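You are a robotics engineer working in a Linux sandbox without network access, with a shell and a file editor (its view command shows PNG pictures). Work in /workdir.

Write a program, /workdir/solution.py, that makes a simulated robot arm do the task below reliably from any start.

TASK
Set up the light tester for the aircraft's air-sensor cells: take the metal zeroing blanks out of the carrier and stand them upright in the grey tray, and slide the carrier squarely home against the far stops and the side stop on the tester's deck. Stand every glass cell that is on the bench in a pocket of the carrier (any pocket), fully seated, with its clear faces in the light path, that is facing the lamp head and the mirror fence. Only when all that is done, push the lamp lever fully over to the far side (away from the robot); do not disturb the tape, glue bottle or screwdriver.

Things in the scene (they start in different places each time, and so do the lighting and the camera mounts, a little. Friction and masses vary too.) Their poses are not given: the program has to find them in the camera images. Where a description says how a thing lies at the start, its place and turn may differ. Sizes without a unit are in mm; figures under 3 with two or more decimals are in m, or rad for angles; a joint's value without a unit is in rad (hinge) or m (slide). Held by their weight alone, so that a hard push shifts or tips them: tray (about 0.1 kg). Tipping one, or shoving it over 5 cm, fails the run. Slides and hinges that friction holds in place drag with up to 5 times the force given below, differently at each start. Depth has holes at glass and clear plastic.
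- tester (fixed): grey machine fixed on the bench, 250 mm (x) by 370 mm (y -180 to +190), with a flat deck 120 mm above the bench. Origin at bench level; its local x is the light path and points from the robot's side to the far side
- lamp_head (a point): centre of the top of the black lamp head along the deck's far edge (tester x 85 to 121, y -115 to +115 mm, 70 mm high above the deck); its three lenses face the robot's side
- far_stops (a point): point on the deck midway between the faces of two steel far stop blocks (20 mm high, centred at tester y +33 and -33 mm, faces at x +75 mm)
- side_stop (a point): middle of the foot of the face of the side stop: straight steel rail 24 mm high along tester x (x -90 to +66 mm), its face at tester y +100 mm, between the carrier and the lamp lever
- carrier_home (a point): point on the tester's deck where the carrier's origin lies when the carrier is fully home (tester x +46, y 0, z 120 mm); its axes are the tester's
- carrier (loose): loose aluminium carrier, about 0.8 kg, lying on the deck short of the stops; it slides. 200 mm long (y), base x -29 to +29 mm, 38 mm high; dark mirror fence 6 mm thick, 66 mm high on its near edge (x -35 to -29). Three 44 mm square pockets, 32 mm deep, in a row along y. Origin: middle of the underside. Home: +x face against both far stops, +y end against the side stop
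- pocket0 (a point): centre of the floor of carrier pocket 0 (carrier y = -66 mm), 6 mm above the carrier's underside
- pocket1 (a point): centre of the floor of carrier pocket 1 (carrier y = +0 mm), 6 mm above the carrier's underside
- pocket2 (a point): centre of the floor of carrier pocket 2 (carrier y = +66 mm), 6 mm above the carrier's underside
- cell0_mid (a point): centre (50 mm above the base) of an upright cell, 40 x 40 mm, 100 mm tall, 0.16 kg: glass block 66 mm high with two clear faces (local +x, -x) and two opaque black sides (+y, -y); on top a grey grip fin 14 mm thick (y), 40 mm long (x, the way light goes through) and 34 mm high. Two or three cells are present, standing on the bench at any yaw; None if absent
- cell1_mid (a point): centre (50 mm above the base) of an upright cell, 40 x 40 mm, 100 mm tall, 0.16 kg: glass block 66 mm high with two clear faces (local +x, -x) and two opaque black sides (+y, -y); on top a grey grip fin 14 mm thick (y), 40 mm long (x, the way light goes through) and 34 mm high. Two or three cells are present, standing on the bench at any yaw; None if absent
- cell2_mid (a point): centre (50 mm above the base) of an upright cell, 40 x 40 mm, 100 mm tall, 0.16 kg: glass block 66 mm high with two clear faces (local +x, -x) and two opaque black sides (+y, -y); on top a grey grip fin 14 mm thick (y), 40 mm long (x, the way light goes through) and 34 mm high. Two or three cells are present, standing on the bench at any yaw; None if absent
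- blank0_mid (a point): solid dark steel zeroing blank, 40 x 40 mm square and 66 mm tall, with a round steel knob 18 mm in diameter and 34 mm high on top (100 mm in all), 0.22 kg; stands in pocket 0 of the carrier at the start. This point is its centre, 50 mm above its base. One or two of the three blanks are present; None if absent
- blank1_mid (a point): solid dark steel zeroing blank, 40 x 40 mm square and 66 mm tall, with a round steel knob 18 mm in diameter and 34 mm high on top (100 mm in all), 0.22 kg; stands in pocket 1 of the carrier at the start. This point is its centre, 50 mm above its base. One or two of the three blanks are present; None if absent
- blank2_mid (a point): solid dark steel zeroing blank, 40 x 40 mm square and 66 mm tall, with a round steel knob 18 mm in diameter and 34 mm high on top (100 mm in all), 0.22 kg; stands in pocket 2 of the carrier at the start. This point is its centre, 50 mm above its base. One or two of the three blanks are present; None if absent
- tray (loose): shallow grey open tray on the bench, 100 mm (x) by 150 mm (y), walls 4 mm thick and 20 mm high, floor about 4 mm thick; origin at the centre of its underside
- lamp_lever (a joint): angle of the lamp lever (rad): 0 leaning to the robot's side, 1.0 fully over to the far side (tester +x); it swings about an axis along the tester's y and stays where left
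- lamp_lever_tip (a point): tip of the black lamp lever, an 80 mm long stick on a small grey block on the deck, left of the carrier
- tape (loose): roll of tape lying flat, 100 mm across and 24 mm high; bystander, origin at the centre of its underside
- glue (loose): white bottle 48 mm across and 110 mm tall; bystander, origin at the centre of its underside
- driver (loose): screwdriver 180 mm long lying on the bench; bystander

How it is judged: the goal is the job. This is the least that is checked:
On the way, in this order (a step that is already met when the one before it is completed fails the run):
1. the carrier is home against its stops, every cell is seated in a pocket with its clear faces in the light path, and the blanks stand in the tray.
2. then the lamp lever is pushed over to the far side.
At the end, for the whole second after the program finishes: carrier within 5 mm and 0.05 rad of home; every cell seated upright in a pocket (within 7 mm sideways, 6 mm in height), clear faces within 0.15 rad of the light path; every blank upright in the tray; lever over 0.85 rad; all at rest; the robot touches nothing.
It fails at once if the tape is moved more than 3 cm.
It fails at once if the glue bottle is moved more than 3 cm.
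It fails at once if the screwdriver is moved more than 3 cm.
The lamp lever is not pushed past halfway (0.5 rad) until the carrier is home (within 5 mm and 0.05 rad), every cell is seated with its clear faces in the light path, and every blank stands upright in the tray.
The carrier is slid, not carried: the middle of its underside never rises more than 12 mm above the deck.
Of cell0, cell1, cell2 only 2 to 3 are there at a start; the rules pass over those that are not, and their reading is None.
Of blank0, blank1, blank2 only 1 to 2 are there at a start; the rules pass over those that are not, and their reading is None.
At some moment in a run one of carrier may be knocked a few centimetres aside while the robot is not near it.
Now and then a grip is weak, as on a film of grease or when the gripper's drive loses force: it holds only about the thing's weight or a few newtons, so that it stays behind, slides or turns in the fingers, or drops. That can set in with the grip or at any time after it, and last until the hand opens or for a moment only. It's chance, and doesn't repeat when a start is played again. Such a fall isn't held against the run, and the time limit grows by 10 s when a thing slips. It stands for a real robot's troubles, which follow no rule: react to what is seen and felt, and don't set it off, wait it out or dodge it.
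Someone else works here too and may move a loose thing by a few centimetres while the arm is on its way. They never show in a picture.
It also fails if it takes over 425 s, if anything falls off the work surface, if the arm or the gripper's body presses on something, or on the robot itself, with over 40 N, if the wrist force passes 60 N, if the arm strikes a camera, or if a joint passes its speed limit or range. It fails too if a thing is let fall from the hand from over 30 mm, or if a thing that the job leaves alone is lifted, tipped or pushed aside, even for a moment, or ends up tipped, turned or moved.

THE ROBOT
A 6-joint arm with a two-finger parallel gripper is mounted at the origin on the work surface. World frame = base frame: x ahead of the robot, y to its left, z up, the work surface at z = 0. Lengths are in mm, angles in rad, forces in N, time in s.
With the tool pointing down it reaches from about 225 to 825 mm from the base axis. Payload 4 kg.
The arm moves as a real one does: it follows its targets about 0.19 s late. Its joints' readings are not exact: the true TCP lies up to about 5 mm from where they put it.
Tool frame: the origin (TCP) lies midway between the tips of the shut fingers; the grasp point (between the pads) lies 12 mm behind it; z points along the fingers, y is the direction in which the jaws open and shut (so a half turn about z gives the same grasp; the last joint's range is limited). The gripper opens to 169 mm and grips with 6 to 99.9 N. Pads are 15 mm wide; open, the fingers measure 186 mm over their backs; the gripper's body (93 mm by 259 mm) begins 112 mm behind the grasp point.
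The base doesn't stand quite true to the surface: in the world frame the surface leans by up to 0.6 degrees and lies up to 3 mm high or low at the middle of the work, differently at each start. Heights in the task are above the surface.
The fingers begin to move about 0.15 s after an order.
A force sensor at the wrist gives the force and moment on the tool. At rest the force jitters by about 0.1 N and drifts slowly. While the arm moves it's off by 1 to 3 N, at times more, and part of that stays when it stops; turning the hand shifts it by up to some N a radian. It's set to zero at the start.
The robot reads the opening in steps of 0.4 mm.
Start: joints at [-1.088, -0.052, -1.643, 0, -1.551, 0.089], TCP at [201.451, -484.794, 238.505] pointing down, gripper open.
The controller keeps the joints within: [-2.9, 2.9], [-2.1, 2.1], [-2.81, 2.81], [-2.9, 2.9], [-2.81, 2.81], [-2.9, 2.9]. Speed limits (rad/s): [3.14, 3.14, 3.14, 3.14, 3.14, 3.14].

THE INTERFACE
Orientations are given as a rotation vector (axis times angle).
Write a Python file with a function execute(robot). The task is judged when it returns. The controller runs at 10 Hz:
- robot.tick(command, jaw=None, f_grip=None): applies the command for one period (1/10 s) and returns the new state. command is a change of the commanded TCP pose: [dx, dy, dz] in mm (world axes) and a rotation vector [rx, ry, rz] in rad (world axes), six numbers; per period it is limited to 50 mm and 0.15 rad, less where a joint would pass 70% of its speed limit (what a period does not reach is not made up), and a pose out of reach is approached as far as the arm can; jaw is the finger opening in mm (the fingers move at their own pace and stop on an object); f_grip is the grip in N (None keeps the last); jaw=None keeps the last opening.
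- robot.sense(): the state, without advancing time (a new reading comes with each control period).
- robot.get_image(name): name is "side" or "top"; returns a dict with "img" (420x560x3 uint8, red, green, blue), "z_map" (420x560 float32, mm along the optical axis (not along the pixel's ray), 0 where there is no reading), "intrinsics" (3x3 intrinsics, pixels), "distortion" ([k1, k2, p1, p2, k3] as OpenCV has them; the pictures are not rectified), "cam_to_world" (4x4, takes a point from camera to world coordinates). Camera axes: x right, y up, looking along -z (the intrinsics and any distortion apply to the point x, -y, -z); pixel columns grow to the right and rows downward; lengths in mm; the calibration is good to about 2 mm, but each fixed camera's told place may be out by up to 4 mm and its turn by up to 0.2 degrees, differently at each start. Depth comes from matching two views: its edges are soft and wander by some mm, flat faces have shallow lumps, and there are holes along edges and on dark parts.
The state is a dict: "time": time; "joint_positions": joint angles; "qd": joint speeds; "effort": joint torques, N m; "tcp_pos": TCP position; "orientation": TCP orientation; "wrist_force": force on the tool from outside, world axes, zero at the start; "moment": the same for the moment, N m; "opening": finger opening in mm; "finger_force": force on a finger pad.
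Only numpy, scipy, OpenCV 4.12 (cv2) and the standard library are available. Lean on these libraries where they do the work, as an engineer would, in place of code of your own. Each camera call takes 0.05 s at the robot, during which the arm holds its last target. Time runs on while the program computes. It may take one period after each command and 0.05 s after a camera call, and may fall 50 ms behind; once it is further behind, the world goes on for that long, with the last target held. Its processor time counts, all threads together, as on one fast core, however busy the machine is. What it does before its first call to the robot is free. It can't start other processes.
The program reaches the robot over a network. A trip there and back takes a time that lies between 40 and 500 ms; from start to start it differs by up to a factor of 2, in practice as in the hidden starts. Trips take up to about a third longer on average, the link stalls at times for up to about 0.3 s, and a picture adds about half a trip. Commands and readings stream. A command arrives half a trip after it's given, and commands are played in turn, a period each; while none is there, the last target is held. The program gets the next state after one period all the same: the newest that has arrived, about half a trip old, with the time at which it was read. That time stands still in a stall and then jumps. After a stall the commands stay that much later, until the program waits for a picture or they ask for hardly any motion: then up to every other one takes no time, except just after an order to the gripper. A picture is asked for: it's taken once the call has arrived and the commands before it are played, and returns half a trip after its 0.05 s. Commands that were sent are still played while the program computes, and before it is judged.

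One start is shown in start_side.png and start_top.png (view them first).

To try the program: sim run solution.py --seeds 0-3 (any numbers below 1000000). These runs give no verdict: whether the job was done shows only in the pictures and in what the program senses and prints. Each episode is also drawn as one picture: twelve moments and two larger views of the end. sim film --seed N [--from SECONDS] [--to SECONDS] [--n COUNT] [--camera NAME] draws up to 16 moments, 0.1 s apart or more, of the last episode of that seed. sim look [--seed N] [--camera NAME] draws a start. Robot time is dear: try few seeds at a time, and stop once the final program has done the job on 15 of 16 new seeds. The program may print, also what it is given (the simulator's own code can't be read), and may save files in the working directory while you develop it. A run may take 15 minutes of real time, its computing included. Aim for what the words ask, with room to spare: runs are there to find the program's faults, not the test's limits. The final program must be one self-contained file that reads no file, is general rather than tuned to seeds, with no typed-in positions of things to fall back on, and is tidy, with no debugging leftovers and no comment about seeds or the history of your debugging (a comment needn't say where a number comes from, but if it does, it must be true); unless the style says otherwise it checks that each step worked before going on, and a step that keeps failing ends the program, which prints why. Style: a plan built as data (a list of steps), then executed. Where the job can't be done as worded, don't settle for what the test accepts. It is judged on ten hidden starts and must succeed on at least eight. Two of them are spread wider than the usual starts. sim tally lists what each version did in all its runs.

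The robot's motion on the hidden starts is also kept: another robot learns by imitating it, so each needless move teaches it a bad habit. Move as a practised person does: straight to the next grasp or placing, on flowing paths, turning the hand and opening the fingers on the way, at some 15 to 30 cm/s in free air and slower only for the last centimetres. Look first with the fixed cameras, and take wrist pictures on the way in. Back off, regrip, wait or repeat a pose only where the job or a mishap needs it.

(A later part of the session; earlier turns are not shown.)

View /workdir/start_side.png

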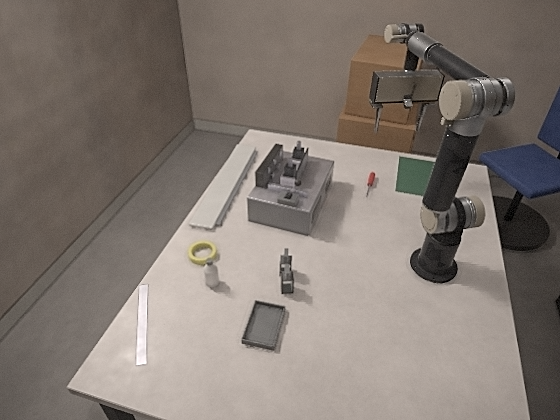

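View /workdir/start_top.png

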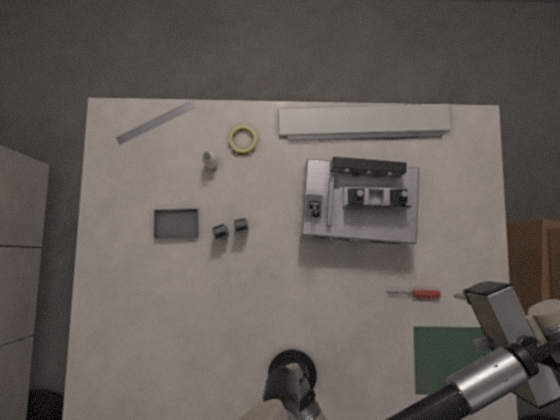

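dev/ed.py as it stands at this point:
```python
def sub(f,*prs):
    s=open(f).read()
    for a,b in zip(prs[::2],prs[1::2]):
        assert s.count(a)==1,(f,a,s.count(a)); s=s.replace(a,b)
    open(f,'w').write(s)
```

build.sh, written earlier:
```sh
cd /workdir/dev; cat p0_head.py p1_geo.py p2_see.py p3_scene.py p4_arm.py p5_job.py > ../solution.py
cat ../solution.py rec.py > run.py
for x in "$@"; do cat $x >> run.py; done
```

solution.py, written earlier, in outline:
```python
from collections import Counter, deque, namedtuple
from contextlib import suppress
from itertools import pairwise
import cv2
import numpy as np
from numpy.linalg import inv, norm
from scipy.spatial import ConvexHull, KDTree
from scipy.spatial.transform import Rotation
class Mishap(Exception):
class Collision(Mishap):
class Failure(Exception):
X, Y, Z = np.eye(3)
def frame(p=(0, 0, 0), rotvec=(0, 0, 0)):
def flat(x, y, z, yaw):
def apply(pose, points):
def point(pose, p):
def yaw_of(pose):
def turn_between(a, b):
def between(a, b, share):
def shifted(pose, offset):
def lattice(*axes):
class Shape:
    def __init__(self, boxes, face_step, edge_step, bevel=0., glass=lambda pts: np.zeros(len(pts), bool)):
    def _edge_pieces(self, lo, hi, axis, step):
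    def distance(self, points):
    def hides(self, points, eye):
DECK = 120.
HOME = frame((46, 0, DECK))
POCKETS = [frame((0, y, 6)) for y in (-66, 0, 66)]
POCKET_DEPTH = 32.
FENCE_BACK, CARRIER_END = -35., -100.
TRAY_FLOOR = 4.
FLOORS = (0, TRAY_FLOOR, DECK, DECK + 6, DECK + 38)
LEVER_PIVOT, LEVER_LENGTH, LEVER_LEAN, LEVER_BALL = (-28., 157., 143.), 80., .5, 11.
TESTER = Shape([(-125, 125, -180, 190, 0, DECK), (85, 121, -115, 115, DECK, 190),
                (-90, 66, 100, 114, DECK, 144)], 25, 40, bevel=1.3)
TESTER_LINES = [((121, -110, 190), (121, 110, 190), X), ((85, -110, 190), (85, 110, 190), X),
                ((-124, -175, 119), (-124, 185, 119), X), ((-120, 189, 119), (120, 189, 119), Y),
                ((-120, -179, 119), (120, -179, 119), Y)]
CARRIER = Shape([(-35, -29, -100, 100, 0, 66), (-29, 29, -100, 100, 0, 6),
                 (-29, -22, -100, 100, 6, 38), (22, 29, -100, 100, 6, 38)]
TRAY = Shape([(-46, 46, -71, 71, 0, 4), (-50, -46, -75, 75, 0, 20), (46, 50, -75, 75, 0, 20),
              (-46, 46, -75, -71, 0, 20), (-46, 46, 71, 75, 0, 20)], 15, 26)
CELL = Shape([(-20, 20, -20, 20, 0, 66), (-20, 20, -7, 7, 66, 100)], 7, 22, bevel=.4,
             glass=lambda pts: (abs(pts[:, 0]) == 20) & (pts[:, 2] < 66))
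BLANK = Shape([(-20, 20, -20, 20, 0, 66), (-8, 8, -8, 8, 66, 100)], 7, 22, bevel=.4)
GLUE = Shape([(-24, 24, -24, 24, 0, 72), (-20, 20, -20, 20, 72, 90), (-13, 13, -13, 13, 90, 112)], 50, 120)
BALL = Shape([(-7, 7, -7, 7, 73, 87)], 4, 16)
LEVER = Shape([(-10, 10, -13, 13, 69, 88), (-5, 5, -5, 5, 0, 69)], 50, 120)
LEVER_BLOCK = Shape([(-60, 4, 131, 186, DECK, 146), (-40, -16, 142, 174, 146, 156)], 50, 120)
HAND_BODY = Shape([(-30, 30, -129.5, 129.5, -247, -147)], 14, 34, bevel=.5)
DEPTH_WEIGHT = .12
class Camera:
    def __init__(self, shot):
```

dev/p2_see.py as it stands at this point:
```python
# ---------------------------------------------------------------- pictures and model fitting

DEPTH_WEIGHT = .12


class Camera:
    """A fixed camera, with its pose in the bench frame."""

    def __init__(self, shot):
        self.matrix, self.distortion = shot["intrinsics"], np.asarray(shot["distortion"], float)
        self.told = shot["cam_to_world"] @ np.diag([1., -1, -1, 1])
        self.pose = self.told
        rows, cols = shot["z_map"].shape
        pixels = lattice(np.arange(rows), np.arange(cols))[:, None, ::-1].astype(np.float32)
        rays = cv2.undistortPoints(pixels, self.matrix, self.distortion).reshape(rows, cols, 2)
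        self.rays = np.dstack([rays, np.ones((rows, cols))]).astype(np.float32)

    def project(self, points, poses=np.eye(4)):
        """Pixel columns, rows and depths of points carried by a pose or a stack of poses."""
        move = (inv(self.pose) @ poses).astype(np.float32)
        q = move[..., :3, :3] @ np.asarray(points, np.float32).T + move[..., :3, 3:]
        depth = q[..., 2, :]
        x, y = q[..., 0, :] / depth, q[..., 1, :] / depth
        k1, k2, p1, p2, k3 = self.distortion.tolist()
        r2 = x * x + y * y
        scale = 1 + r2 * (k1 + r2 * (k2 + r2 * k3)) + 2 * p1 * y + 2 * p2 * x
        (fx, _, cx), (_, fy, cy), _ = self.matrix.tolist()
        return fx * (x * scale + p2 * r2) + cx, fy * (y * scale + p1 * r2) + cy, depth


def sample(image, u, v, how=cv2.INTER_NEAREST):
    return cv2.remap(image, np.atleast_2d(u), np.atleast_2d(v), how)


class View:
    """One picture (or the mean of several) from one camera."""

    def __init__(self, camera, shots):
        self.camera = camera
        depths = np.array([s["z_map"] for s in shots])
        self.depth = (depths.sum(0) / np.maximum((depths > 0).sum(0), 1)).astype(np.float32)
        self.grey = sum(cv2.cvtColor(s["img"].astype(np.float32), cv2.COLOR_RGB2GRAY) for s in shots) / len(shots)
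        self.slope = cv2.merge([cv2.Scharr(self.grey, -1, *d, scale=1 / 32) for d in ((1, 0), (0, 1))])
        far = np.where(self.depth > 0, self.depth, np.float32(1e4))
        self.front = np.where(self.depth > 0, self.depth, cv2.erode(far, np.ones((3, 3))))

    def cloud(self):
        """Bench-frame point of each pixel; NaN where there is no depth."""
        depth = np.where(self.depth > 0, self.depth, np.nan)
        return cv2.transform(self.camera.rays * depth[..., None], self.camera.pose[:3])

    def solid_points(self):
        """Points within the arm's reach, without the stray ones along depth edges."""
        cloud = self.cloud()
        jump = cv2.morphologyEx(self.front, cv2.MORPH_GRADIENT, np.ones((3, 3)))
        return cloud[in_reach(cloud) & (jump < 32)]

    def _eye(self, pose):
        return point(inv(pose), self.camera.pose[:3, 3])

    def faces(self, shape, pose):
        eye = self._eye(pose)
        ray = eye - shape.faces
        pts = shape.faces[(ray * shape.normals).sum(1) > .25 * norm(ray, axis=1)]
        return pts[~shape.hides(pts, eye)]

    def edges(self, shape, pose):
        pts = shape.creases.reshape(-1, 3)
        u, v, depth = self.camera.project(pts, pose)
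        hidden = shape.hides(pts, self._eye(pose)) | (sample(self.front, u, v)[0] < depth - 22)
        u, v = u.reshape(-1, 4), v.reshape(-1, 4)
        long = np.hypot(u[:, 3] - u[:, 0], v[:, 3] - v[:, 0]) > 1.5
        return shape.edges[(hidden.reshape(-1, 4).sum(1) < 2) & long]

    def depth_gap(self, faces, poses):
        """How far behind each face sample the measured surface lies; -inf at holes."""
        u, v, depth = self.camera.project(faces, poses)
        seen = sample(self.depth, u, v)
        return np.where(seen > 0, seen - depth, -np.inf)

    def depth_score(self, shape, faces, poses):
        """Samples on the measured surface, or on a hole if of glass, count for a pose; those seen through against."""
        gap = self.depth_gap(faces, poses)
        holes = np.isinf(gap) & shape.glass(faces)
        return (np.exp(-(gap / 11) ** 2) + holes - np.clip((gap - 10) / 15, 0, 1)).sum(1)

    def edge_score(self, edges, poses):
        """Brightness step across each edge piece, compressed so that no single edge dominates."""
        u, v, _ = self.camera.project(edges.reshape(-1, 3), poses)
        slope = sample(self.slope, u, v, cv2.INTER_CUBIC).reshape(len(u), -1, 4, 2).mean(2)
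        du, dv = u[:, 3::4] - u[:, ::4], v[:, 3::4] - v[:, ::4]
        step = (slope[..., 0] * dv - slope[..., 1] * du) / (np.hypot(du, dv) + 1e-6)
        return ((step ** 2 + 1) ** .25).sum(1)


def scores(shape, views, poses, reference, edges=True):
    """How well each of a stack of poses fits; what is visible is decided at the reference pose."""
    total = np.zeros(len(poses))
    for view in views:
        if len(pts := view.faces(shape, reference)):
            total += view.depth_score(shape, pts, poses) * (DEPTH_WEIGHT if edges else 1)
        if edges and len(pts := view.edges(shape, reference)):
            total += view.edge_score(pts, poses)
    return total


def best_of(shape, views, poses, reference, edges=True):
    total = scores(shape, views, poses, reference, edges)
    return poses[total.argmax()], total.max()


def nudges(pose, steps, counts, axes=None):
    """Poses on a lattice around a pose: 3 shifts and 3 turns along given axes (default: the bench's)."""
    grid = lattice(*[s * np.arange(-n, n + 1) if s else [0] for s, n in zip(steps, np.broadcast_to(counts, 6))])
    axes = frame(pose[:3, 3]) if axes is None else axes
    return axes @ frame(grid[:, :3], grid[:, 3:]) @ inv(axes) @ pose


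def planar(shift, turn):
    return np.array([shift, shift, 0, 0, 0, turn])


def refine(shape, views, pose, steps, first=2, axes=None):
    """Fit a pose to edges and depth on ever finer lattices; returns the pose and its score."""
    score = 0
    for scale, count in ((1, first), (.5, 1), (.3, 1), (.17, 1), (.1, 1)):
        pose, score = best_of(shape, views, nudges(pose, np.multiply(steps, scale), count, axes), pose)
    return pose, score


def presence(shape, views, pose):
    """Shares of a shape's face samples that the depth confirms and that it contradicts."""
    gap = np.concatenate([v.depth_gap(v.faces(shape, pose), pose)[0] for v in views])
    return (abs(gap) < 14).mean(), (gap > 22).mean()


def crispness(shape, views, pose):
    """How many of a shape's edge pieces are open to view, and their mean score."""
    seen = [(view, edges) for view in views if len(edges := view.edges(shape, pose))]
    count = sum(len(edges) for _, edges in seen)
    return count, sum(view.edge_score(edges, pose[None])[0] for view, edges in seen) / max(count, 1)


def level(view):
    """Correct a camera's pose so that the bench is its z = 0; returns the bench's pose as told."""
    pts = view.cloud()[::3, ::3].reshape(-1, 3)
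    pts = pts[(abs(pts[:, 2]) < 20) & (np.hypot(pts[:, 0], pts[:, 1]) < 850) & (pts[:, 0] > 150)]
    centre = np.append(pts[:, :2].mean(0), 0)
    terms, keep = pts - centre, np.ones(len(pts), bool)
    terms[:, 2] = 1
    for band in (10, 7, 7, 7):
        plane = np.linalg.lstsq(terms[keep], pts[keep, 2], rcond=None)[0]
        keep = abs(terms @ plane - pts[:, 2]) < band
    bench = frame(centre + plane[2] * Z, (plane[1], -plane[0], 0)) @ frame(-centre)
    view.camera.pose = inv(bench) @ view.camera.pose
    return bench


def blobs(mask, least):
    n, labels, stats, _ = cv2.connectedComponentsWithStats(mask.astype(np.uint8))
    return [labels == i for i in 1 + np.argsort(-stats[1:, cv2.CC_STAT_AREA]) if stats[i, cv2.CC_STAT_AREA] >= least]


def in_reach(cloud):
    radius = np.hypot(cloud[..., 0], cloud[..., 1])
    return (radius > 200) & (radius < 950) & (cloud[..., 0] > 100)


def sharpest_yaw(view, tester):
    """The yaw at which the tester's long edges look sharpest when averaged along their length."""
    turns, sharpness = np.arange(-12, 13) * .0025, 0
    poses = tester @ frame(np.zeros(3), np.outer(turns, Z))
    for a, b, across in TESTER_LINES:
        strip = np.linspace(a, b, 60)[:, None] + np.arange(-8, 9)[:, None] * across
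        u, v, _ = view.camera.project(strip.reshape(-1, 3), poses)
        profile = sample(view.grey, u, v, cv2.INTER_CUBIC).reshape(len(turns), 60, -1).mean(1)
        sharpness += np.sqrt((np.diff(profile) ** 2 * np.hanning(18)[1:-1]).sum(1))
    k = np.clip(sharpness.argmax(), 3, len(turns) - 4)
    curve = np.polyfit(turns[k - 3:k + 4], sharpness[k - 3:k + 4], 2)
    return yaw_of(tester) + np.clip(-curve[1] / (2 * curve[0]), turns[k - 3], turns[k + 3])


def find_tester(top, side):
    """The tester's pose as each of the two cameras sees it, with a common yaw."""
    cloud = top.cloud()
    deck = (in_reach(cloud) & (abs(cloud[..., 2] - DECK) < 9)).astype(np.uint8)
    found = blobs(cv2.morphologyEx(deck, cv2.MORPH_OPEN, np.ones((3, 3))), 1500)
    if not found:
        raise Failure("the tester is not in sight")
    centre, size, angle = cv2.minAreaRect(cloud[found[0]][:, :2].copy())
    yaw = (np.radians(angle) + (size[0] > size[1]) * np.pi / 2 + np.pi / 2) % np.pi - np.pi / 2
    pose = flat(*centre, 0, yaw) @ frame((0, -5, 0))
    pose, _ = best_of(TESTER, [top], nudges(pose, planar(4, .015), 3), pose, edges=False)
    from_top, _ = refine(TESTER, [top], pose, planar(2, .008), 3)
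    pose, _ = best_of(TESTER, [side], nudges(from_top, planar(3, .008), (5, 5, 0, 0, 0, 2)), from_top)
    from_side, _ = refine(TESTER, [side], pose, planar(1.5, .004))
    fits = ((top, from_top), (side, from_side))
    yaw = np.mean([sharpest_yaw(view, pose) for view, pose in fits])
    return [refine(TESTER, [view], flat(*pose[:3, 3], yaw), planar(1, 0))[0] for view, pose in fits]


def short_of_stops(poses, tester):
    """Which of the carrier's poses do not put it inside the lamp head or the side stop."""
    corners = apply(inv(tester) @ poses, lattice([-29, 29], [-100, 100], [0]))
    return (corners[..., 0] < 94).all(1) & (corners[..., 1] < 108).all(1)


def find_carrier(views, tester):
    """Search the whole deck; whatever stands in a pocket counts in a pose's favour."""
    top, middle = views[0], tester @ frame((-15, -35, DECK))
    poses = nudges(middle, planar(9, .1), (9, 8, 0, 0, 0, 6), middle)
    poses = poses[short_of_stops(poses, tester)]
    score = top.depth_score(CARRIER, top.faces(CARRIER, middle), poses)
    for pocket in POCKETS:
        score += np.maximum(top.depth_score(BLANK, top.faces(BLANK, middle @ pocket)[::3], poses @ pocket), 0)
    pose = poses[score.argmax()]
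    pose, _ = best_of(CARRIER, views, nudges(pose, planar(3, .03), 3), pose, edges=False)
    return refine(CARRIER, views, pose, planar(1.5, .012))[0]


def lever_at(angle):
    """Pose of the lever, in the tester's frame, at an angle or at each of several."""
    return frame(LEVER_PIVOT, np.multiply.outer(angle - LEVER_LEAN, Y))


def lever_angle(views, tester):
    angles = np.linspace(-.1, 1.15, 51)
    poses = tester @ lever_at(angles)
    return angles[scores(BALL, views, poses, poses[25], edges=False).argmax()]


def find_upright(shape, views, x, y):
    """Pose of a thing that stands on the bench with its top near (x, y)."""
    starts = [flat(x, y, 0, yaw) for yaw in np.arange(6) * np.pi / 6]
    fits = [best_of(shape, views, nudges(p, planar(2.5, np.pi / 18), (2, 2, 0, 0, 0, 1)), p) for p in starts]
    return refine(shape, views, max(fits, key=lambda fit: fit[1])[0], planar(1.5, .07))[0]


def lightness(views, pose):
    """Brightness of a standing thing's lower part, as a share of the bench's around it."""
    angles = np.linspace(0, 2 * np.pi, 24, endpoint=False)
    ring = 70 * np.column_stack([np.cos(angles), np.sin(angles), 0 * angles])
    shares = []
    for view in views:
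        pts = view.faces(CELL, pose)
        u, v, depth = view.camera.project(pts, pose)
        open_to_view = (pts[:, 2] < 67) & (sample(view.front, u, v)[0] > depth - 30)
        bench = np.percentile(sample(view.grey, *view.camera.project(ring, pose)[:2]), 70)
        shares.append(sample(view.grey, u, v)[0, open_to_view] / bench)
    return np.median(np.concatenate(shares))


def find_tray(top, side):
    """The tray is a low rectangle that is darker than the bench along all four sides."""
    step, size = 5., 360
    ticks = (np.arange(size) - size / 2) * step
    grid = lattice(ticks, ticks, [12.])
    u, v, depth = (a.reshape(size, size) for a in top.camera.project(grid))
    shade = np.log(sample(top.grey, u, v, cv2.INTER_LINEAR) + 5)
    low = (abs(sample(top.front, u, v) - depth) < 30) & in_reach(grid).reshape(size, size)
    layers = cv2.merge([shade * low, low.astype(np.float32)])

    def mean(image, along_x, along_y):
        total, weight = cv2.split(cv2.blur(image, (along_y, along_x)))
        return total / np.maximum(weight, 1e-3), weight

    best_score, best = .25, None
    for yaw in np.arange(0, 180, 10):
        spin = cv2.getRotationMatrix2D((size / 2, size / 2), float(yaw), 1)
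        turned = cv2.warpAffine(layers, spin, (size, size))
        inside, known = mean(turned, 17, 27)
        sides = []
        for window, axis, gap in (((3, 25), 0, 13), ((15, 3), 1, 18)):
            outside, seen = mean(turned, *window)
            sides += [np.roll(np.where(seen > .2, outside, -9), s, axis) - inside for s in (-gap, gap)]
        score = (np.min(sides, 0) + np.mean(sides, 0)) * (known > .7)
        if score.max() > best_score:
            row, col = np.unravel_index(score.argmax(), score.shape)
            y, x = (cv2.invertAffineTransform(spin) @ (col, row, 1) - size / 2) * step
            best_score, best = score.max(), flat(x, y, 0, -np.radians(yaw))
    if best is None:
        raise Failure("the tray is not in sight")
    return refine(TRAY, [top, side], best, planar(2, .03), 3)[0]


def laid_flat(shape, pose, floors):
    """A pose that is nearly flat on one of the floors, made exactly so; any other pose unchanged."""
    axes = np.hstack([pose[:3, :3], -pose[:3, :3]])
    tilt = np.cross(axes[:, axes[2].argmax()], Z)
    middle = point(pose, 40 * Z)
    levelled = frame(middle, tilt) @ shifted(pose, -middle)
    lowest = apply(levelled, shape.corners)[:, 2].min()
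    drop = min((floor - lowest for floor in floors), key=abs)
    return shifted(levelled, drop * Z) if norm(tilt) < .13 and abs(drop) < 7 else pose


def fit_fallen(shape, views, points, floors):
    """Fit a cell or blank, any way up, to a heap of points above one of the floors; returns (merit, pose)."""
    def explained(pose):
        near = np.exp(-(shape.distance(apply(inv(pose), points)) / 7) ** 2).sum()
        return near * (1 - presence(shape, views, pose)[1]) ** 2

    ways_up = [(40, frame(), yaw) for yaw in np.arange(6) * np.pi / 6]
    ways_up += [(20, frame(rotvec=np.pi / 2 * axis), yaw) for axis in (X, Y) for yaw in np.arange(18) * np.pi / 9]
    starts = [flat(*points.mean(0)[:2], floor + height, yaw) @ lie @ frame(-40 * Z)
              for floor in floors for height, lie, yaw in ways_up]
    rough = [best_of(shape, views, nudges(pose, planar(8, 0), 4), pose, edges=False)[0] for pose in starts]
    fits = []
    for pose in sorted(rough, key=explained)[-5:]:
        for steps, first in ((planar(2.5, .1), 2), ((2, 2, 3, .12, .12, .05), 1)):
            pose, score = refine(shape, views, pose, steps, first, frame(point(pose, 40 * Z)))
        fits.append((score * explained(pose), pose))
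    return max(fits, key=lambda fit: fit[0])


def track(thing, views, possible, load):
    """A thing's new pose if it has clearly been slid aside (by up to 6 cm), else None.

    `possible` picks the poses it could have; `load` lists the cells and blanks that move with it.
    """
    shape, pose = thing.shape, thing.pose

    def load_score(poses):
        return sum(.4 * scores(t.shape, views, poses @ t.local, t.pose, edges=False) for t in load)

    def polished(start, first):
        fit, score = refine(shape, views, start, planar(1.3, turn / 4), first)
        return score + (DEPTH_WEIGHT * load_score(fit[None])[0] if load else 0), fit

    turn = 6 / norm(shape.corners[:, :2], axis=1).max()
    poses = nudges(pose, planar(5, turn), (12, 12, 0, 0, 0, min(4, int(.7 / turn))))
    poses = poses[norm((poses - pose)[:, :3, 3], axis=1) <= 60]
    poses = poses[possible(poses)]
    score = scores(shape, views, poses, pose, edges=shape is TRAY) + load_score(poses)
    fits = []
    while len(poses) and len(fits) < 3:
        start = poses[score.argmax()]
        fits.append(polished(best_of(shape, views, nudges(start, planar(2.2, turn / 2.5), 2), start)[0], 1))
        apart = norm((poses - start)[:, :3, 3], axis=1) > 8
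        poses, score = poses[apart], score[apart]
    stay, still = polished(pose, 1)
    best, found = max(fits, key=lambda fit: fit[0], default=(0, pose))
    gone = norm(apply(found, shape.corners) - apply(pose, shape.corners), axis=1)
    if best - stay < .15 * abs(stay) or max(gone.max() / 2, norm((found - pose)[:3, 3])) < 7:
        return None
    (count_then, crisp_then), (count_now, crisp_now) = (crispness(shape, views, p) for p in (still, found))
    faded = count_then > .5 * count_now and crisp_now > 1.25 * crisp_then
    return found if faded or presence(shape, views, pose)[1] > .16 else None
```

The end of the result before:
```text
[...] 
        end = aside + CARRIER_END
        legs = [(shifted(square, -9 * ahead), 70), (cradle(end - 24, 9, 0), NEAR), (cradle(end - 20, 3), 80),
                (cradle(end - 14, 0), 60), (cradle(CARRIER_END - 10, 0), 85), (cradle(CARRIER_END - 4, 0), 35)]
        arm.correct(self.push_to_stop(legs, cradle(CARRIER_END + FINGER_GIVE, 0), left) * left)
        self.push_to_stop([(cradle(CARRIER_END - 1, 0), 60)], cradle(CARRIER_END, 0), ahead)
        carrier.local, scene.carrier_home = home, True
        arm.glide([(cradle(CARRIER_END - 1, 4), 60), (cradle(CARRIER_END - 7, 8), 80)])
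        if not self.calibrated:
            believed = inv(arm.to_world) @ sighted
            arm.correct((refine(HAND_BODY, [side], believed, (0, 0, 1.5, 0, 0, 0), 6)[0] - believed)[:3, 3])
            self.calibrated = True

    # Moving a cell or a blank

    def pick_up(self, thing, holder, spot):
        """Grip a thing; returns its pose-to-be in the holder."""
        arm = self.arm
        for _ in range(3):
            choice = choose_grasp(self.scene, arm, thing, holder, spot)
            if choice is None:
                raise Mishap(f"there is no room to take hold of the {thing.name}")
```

```bash
cd /workdir/dev; python3 - <<'E'
from ed import sub
sub('p2_see.py','''    (count_then, crisp_then), (count_now''','''    if shape is CARRIER:
        return found
    (count_then, crisp_then), (count_now''')
E
sh build.sh; OMP_NUM_THREADS=1 python3 bt.py "[({},.12)]"
```

```text
{} 0.12
  car   n43 false 0 (max 0.00) bad 13/86 mean [ 1.25 -0.79  1.01] sd [1.86 2.46 2.4 ] missed 0
  car2  n8 false 0 (max 0.00) bad 0/16 mean [ 0.57 -0.    0.69] sd [1.51 1.99 2.39] missed 0
  cell  n23 false 0 (max 0.00) bad 0/46 mean [ 0.3  -0.3   0.34] sd [1.03 1.38 3.65] missed 0
  tray  n14 false 0 (max 0.00) bad 0/28 mean [-0.71  0.13  0.02] sd [2.4  1.55 0.95] missed 0
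```

```bash
cd /workdir; sh dev/build.sh drop.py; sim run dev/run.py --seeds 12-14 | grep -v -e correct -e "   grip"
```

```text
seed 12: ran (120.36 s, 2.38 s of it while the program computed)
  peaks (forces smoothed over 0.04 s; joint_speed as a share of its limit): {'wrist_N': 22.45, 'joint_speed': 0.48}; upsets: ['carrier knocked at 15.6 s']
  printed:
      0.9 s: slide the carrier home
     11.4 s: stand the blank 0 in the tray
       DROP [-204.  321.  184.]
    mishap: it slipped out of the fingers
       settle blank 0 [-160.  280.   20.] axis [ 0.45 -0.89  0.  ] x [ 0.  0. -1.] None
     24.3 s: stand the blank 0 in the tray
       settle blank 0 [-257.  403.    4.] axis [0. 0. 1.] x [-0.14 -0.99  0.  ] tray
     35.7 s: seat the cell 1
       DROP [-62. 244. 255.]
    mishap: it slipped out of the fingers
       settle cell 1 [-44. 287.  20.] axis [0.46 0.89 0.  ] x [-0.89  0.46  0.  ] None
     47.3 s: lay the cell 1 in the open
       settle cell 1 [-84. 330.  20.] axis [-0.62  0.78  0.  ] x [-0.78 -0.62 -0.  ] None
     58.4 s: stand the cell 1 on the bench
       settle cell 1 [-116.  361.    0.] axis [0. 0. 1.] x [ 0.71 -0.71  0.  ] None
     68.3 s: seat the cell 1
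    the cell 1 has been moved by 8 mm
    the cell 1 is on the pocket's rim
    the cell 1 is on the pocket's rim
       settle cell 1 [ 46.  66. 126.] axis [0. 0. 1.] x [ 0.99 -0.13  0.  ] carrier
     86.1 s: seat the cell 2
    the cell 2 is on the pocket's rim
       settle cell 2 [ 46.   0. 126.] axis [0. 0. 1.] x [-0.99  0.13  0.  ] carrier
    100.0 s: seat the cell 0
       settle cell 0 [ 46. -66. 126.] axis [0. 0. 1.] x [-0.99  0.13  0.  ] carrier
    112.0 s: inspect the set-up
    113.4 s: push the lamp lever over
    the lever stands at 0.95 rad
    done
    rec 36514
seed 13: ran (65.25 s, 3.57 s of it while the program computed)
  peaks (forces smoothed over 0.04 s; joint_speed as a share of its limit): {'wrist_N': 29.18, 'joint_speed': 0.38}; upsets: ['cell0 was moved 32 mm at 26.4 s', 'carrier knocked at 56.8 s']
  printed:
      0.9 s: slide the carrier home
     10.9 s: stand the blank 1 in the tray
    mishap: it slipped out of the fingers
       settle blank 1 [ 46.   0. 126.] axis [0. 0. 1.] x [ 1.  -0.1  0. ] carrier
     16.4 s: stand the blank 1 in the tray
    mishap: it slipped out of the fingers
       settle blank 1 [ 46.   0. 126.] axis [0. 0. 1.] x [ 1.  -0.1  0. ] carrier
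     21.5 s: stand the blank 1 in the tray
       DROP [-16. 161. 329.]
    mishap: it slipped out of the fingers
    the cell 0 has been moved by 32 mm
       settle blank 1 [177. 330.  20.] axis [-0.98  0.2  -0.  ] x [-0.2  -0.98  0.  ] None
     32.4 s: stand the blank 1 in the tray
       settle blank 1 [-123.  439.    4.] axis [0. 0. 1.] x [-0.07 -1.    0.  ] tray
     43.6 s: seat the cell 0
       DROP [ 17. 144. 326.]
    mishap: it slipped out of the fingers
       settle cell 0 [186.  29.  17.] axis [0.08 1.   0.  ] x [-0.98  0.08 -0.16] None
     55.3 s: lay the cell 0 in the open
    mishap: there is no room to take hold of the cell 0
    the carrier has been moved by 26 mm
     58.1 s: lay the cell 0 in the open
    mishap: there is no room to take hold of the cell 0
     60.9 s: lay the cell 0 in the open
    mishap: there is no room to take hold of the cell 0
     63.4 s: lay the cell 0 in the open
    mishap: there is no room to take hold of the cell 0
    stopped: could not lay the cell 0 in the open in 4 tries
    rec 39572
seed 14: ran (122.29 s, 3.32 s of it while the program computed)
  peaks (forces smoothed over 0.04 s; joint_speed as a share of its limit): {'wrist_N': 23.35, 'joint_speed': 0.61}; upsets: ['carrier knocked at 21.6 s']
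  printed:
      0.9 s: slide the carrier home
     10.4 s: stand the blank 0 in the tray
       DROP [ 52.  99. 326.]
    mishap: it slipped out of the fingers
    the cell 0 has been moved by 23 mm
       settle blank 0 [ -5. 266.  20.] axis [-0.7  -0.72 -0.  ] x [ 0.72 -0.7   0.  ] None
     21.3 s: lay the blank 0 in the open
       settle blank 0 [ 13. 327.  20.] axis [-0.39  0.92  0.  ] x [-0.92 -0.39 -0.  ] None
     32.6 s: stand the blank 0 in the tray
    the carrier has been moved by 20 mm
       settle blank 0 [ 68. 562.   4.] axis [0. 0. 1.] x [-1.   -0.08  0.  ] tray
     42.4 s: slide the carrier home
     53.2 s: stand the blank 2 in the tray
       settle blank 2 [ 73. 633.   4.] axis [0. 0. 1.] x [1.   0.08 0.  ] tray
     62.2 s: seat the cell 1
    mishap: it slipped out of the fingers
       settle cell 1 [145. 392.   0.] axis [0. 0. 1.] x [-0.73  0.68  0.  ] None
     67.9 s: seat the cell 1
       DROP [ 59. 109. 327.]
    the cell 1 has shifted in the fingers
    the cell 1: it is not seen in the fingers
    mishap: it slipped out of the fingers
       settle cell 1 [ 44. 415.  20.] axis [ 0.04 -1.   -0.  ] x [1.   0.04 0.  ] None
     78.6 s: stand the cell 1 on the bench
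       settle cell 1 [  8. 410.   0.] axis [0. 0. 1.] x [0.71 0.71 0.  ] None
     89.4 s: seat the cell 1
    the cell 1 has been moved by 10 mm
       settle cell 1 [ 46.  66. 126.] axis [0. 0. 1.] x [0.99 0.15 0.  ] carrier
    102.8 s: seat the cell 0
       settle cell 0 [ 46.   0. 126.] axis [0. 0. 1.] x [0.99 0.15 0.  ] carrier
    114.0 s: inspect the set-up
    115.4 s: push the lamp lever over
    the lever stands at 0.97 rad
    done
    rec 37859
seed 12 drawn, picture: /workdir/pics/film_37_12.png
seed 13 drawn, picture: /workdir/pics/film_37_13.png
seed 14 drawn, picture: /workdir/pics/film_37_14.png
3 run
```

View /workdir/pics/film_37_13.png

View /workdir/pics/film_37_14.png

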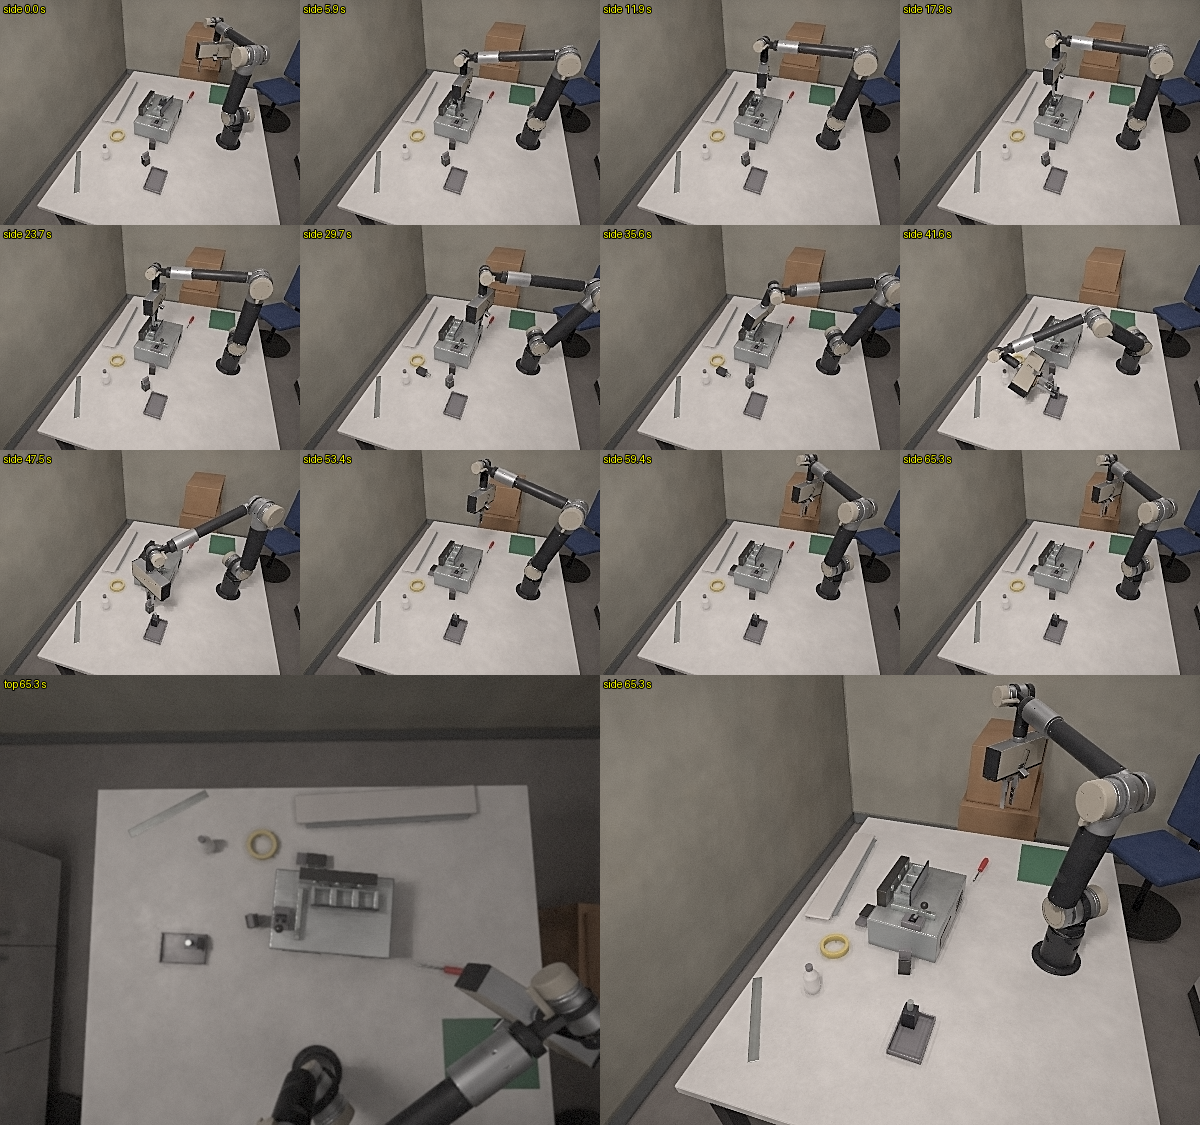

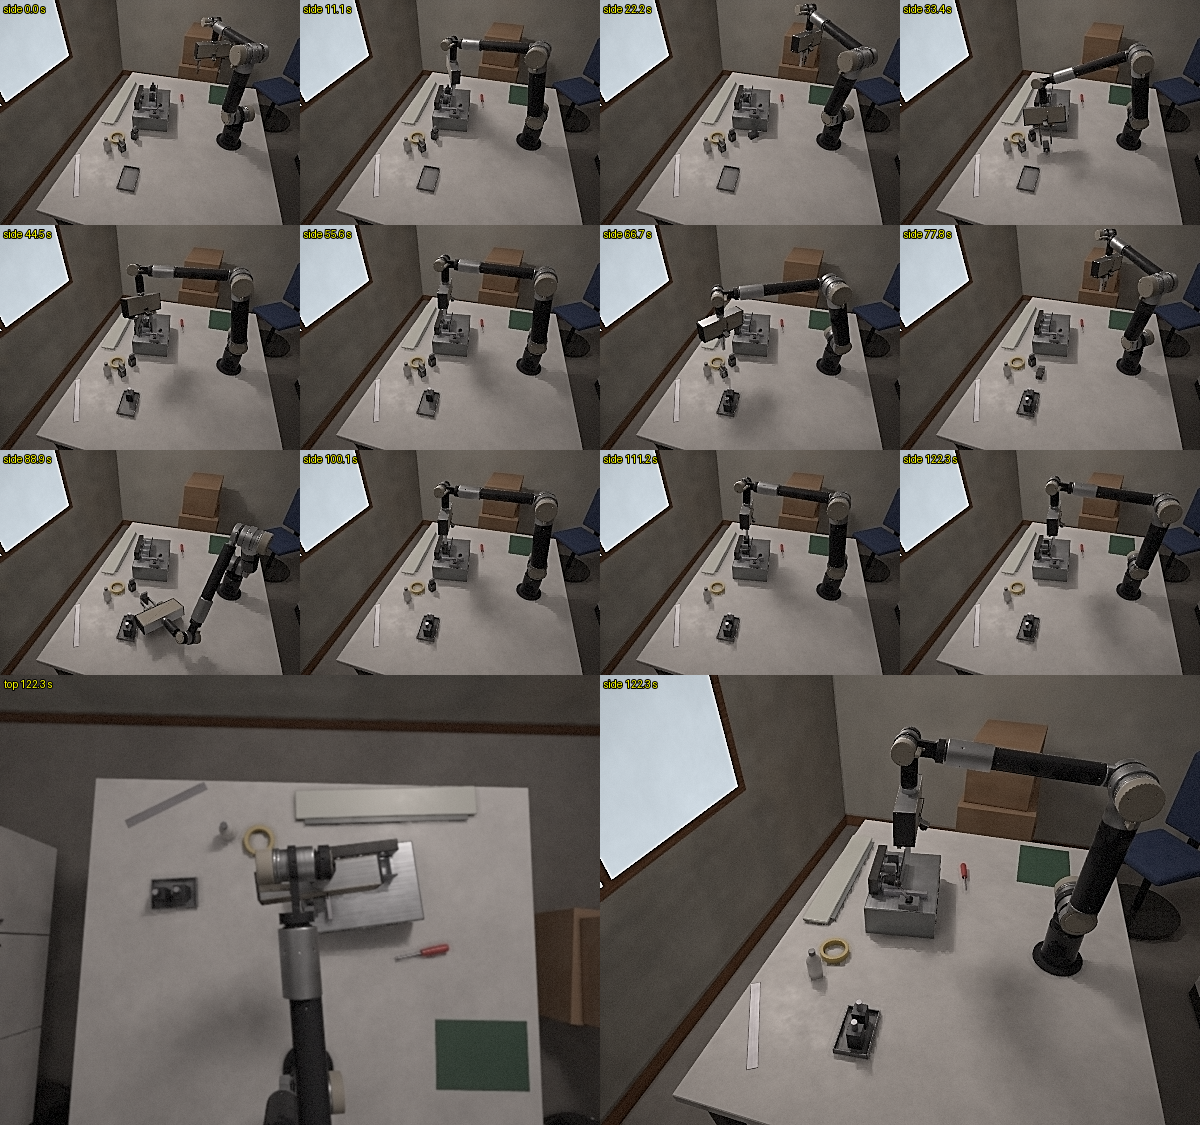

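```bash
cd /workdir/dev; cat dr.py; cat > t8.py <<'E'
from dr import *
import solution as SO
log,pics,EV=rload('39572')
S=Scene(*[View(Camera(p['f']),[p['f']]) for p in pics[:2]])
e=pics[-1]; th=e['things']
S.carrier.local=th['carrier']; S.tray.local=th['tray']
for p in S.pieces: S.settle(p,th[p.name])
c=S.cells[0]; print(c.pose.round(2))
class A: pass
a=A(); a.target=STANDBY; a.to_world=e['tw']
st=rescue(S,a,c,None,free_spot(S,c)); spot=st[0].args[2]; print(spot.round(2))
relief=S.relief(c).grown(5)
for g in GRASPS[CELL][1]:
    pick=c.pose@g.tool
    if pick[2,2]>-.45 or abs(pick[2,1])>.6: continue
    pts=hand_points(g.jaw); room=relief.clearance(pick,pts); put=spot@g.tool
    if room>-12: print(g.width,g.jaw,pick[:3,2].round(2),round(room,1),round(relief.clearance(put,pts),1),joints_for(np.array([pick,put])).round(2).tolist())
E
python3 t8.py
```

```text
from t6 import *
def draw(v,items,c,w,s=6):
    u0,v0,_=v.camera.project([c]); u0=int(u0[0]-w/2); v0=max(int(v0[0]-w/2),0)
    g=v.grey[v0:v0+w,u0:u0+w]; im=cv2.cvtColor(cv2.resize(np.clip(g*250/np.percentile(g,99),0,255).astype(np.uint8),None,fx=s,fy=s,interpolation=cv2.INTER_CUBIC),cv2.COLOR_GRAY2BGR)
    for sh,p,*col in items:
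        e=v.edges(sh,p).reshape(-1,3)
        if not len(e): continue
        u,vv,_=v.camera.project(e,p)
        for a,b in zip(u,vv): cv2.circle(im,(int((a-u0+.5)*s),int((b-v0+.5)*s)),1,col[0] if col else (0,0,255),-1)
    return im
def rload(k):
    r=pickle.load(open('/workdir/data/r%s.pkl'%k,'rb'))
    for p in r[1]: p['f']['z_map']=p['f']['z_map'].astype(np.float32)
    return r
def view(e):
    c=Camera(e['f']); c.pose=e['cam']; return View(c,[e['f']])
def tool(e): return inv(e['tw'])@frame(e['s']['tcp_pos'],e['s']['orientation'])
[[ -0.98  -0.16   0.08 685.87]
 [  0.08   0.01   1.   -40.66]
 [ -0.16   0.99   0.    16.71]
 [  0.     0.     0.     1.  ]]
[[   0.72    0.     -0.69  450.34]
 [  -0.69    0.     -0.72 -368.14]
 [  -0.      1.      0.     20.  ]
 [   0.      0.      0.      1.  ]]
40 56.0 [ 0.01 -0.87 -0.5 ] -7.8 8.4 [[0.56, 0.9, -1.21, -0.84, -1.7, 2.49], [-1.27, 0.69, -1.54, 0.86, -1.59, -2.38]]
40 56.0 [ 0.01 -0.87 -0.5 ] -0.0 8.4 [[0.56, 0.9, -1.21, -0.84, -1.7, -0.65], [-1.27, 0.69, -1.54, 0.86, -1.59, 0.76]]
100 130.0 [ 0.16 -0.01 -0.99] 11.5 16.0 [[0.09, 0.33, -1.66, -0.03, -1.0, -2.95], [-0.69, 0.2, -1.79, -0.0, -1.14, 0.07]]
100 116.0 [ 0.16 -0.01 -0.99] 11.5 16.0 [[0.09, 0.33, -1.66, -0.03, -1.0, -2.95], [-0.69, 0.2, -1.79, -0.0, -1.14, 0.07]]
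100 130.0 [-0.1   0.01 -0.99] 11.8 14.2 [[0.07, 0.55, -1.35, 0.02, -1.34, -3.0], [-0.68, -0.02, -2.06, -0.03, -0.84, 0.1]]
100 116.0 [-0.1   0.01 -0.99] 11.9 14.2 [[0.07, 0.55, -1.35, 0.02, -1.34, -3.0], [-0.68, -0.02, -2.06, -0.03, -0.84, 0.1]]
100 130.0 [-0.36  0.03 -0.93] 10.2 12.8 [[0.05, 0.82, -0.99, 0.05, -1.69, -3.01], [-0.66, -0.21, -2.31, -0.11, -0.52, 0.18]]
100 116.0 [-0.36  0.03 -0.93] 10.2 12.8 [[0.05, 0.82, -0.99, 0.05, -1.69, -3.01], [-0.66, -0.21, -2.31, -0.11, -0.52, 0.18]]
100 130.0 [-0.59  0.05 -0.81] 8.9 -21.5 [[0.04, 1.17, -0.52, 0.09, -2.08, -3.01], [-0.63, -0.33, -2.54, -0.56, -0.18, 0.64]]
100 116.0 [-0.59  0.05 -0.81] 9.0 -21.5 [[0.04, 1.17, -0.52, 0.09, -2.08, -3.01], [-0.63, -0.33, -2.54, -0.56, -0.18, 0.64]]
100 130.0 [-0.77  0.07 -0.63] 8.2 -55.5 [[0.03, nan, nan, 3.03, -2.25, -0.01], [-0.59, -0.29, -2.71, -2.71, -0.35, 2.82]]
100 116.0 [-0.77  0.07 -0.63] 8.3 -55.5 [[0.03, nan, nan, 3.03, -2.25, -0.01], [-0.59, -0.29, -2.71, -2.71, -0.35, 2.82]]
100 130.0 [-0.77  0.07 -0.63] 8.2 -55.5 [[0.03, nan, nan, 3.03, -2.25, 3.14], [-0.59, -0.29, -2.71, -2.71, -0.35, -0.32]]
100 116.0 [-0.77  0.07 -0.63] 8.3 -55.5 [[0.03, nan, nan, 3.03, -2.25, 3.14], [-0.59, -0.29, -2.71, -2.71, -0.35, -0.32]]
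100 130.0 [-0.59  0.05 -0.81] 8.9 -21.5 [[0.04, 1.17, -0.52, 0.09, -2.08, 0.14], [-0.63, -0.33, -2.54, -0.56, -0.18, -2.5]]
100 116.0 [-0.59  0.05 -0.81] 9.0 -21.5 [[0.04, 1.17, -0.52, 0.09, -2.08, 0.14], [-0.63, -0.33, -2.54, -0.56, -0.18, -2.5]]
100 130.0 [-0.36  0.03 -0.93] 10.2 12.8 [[0.05, 0.82, -0.99, 0.05, -1.69, 0.13], [-0.66, -0.21, -2.31, -0.11, -0.52, -2.96]]
100 116.0 [-0.36  0.03 -0.93] 10.2 12.8 [[0.05, 0.82, -0.99, 0.05, -1.69, 0.13], [-0.66, -0.21, -2.31, -0.11, -0.52, -2.96]]
100 130.0 [-0.1   0.01 -0.99] 11.8 14.2 [[0.07, 0.55, -1.35, 0.02, -1.34, 0.14], [-0.68, -0.02, -2.06, -0.03, -0.84, -3.04]]
100 116.0 [-0.1   0.01 -0.99] 11.9 14.2 [[0.07, 0.55, -1.35, 0.02, -1.34, 0.14], [-0.68, -0.02, -2.06, -0.03, -0.84, -3.04]]
```

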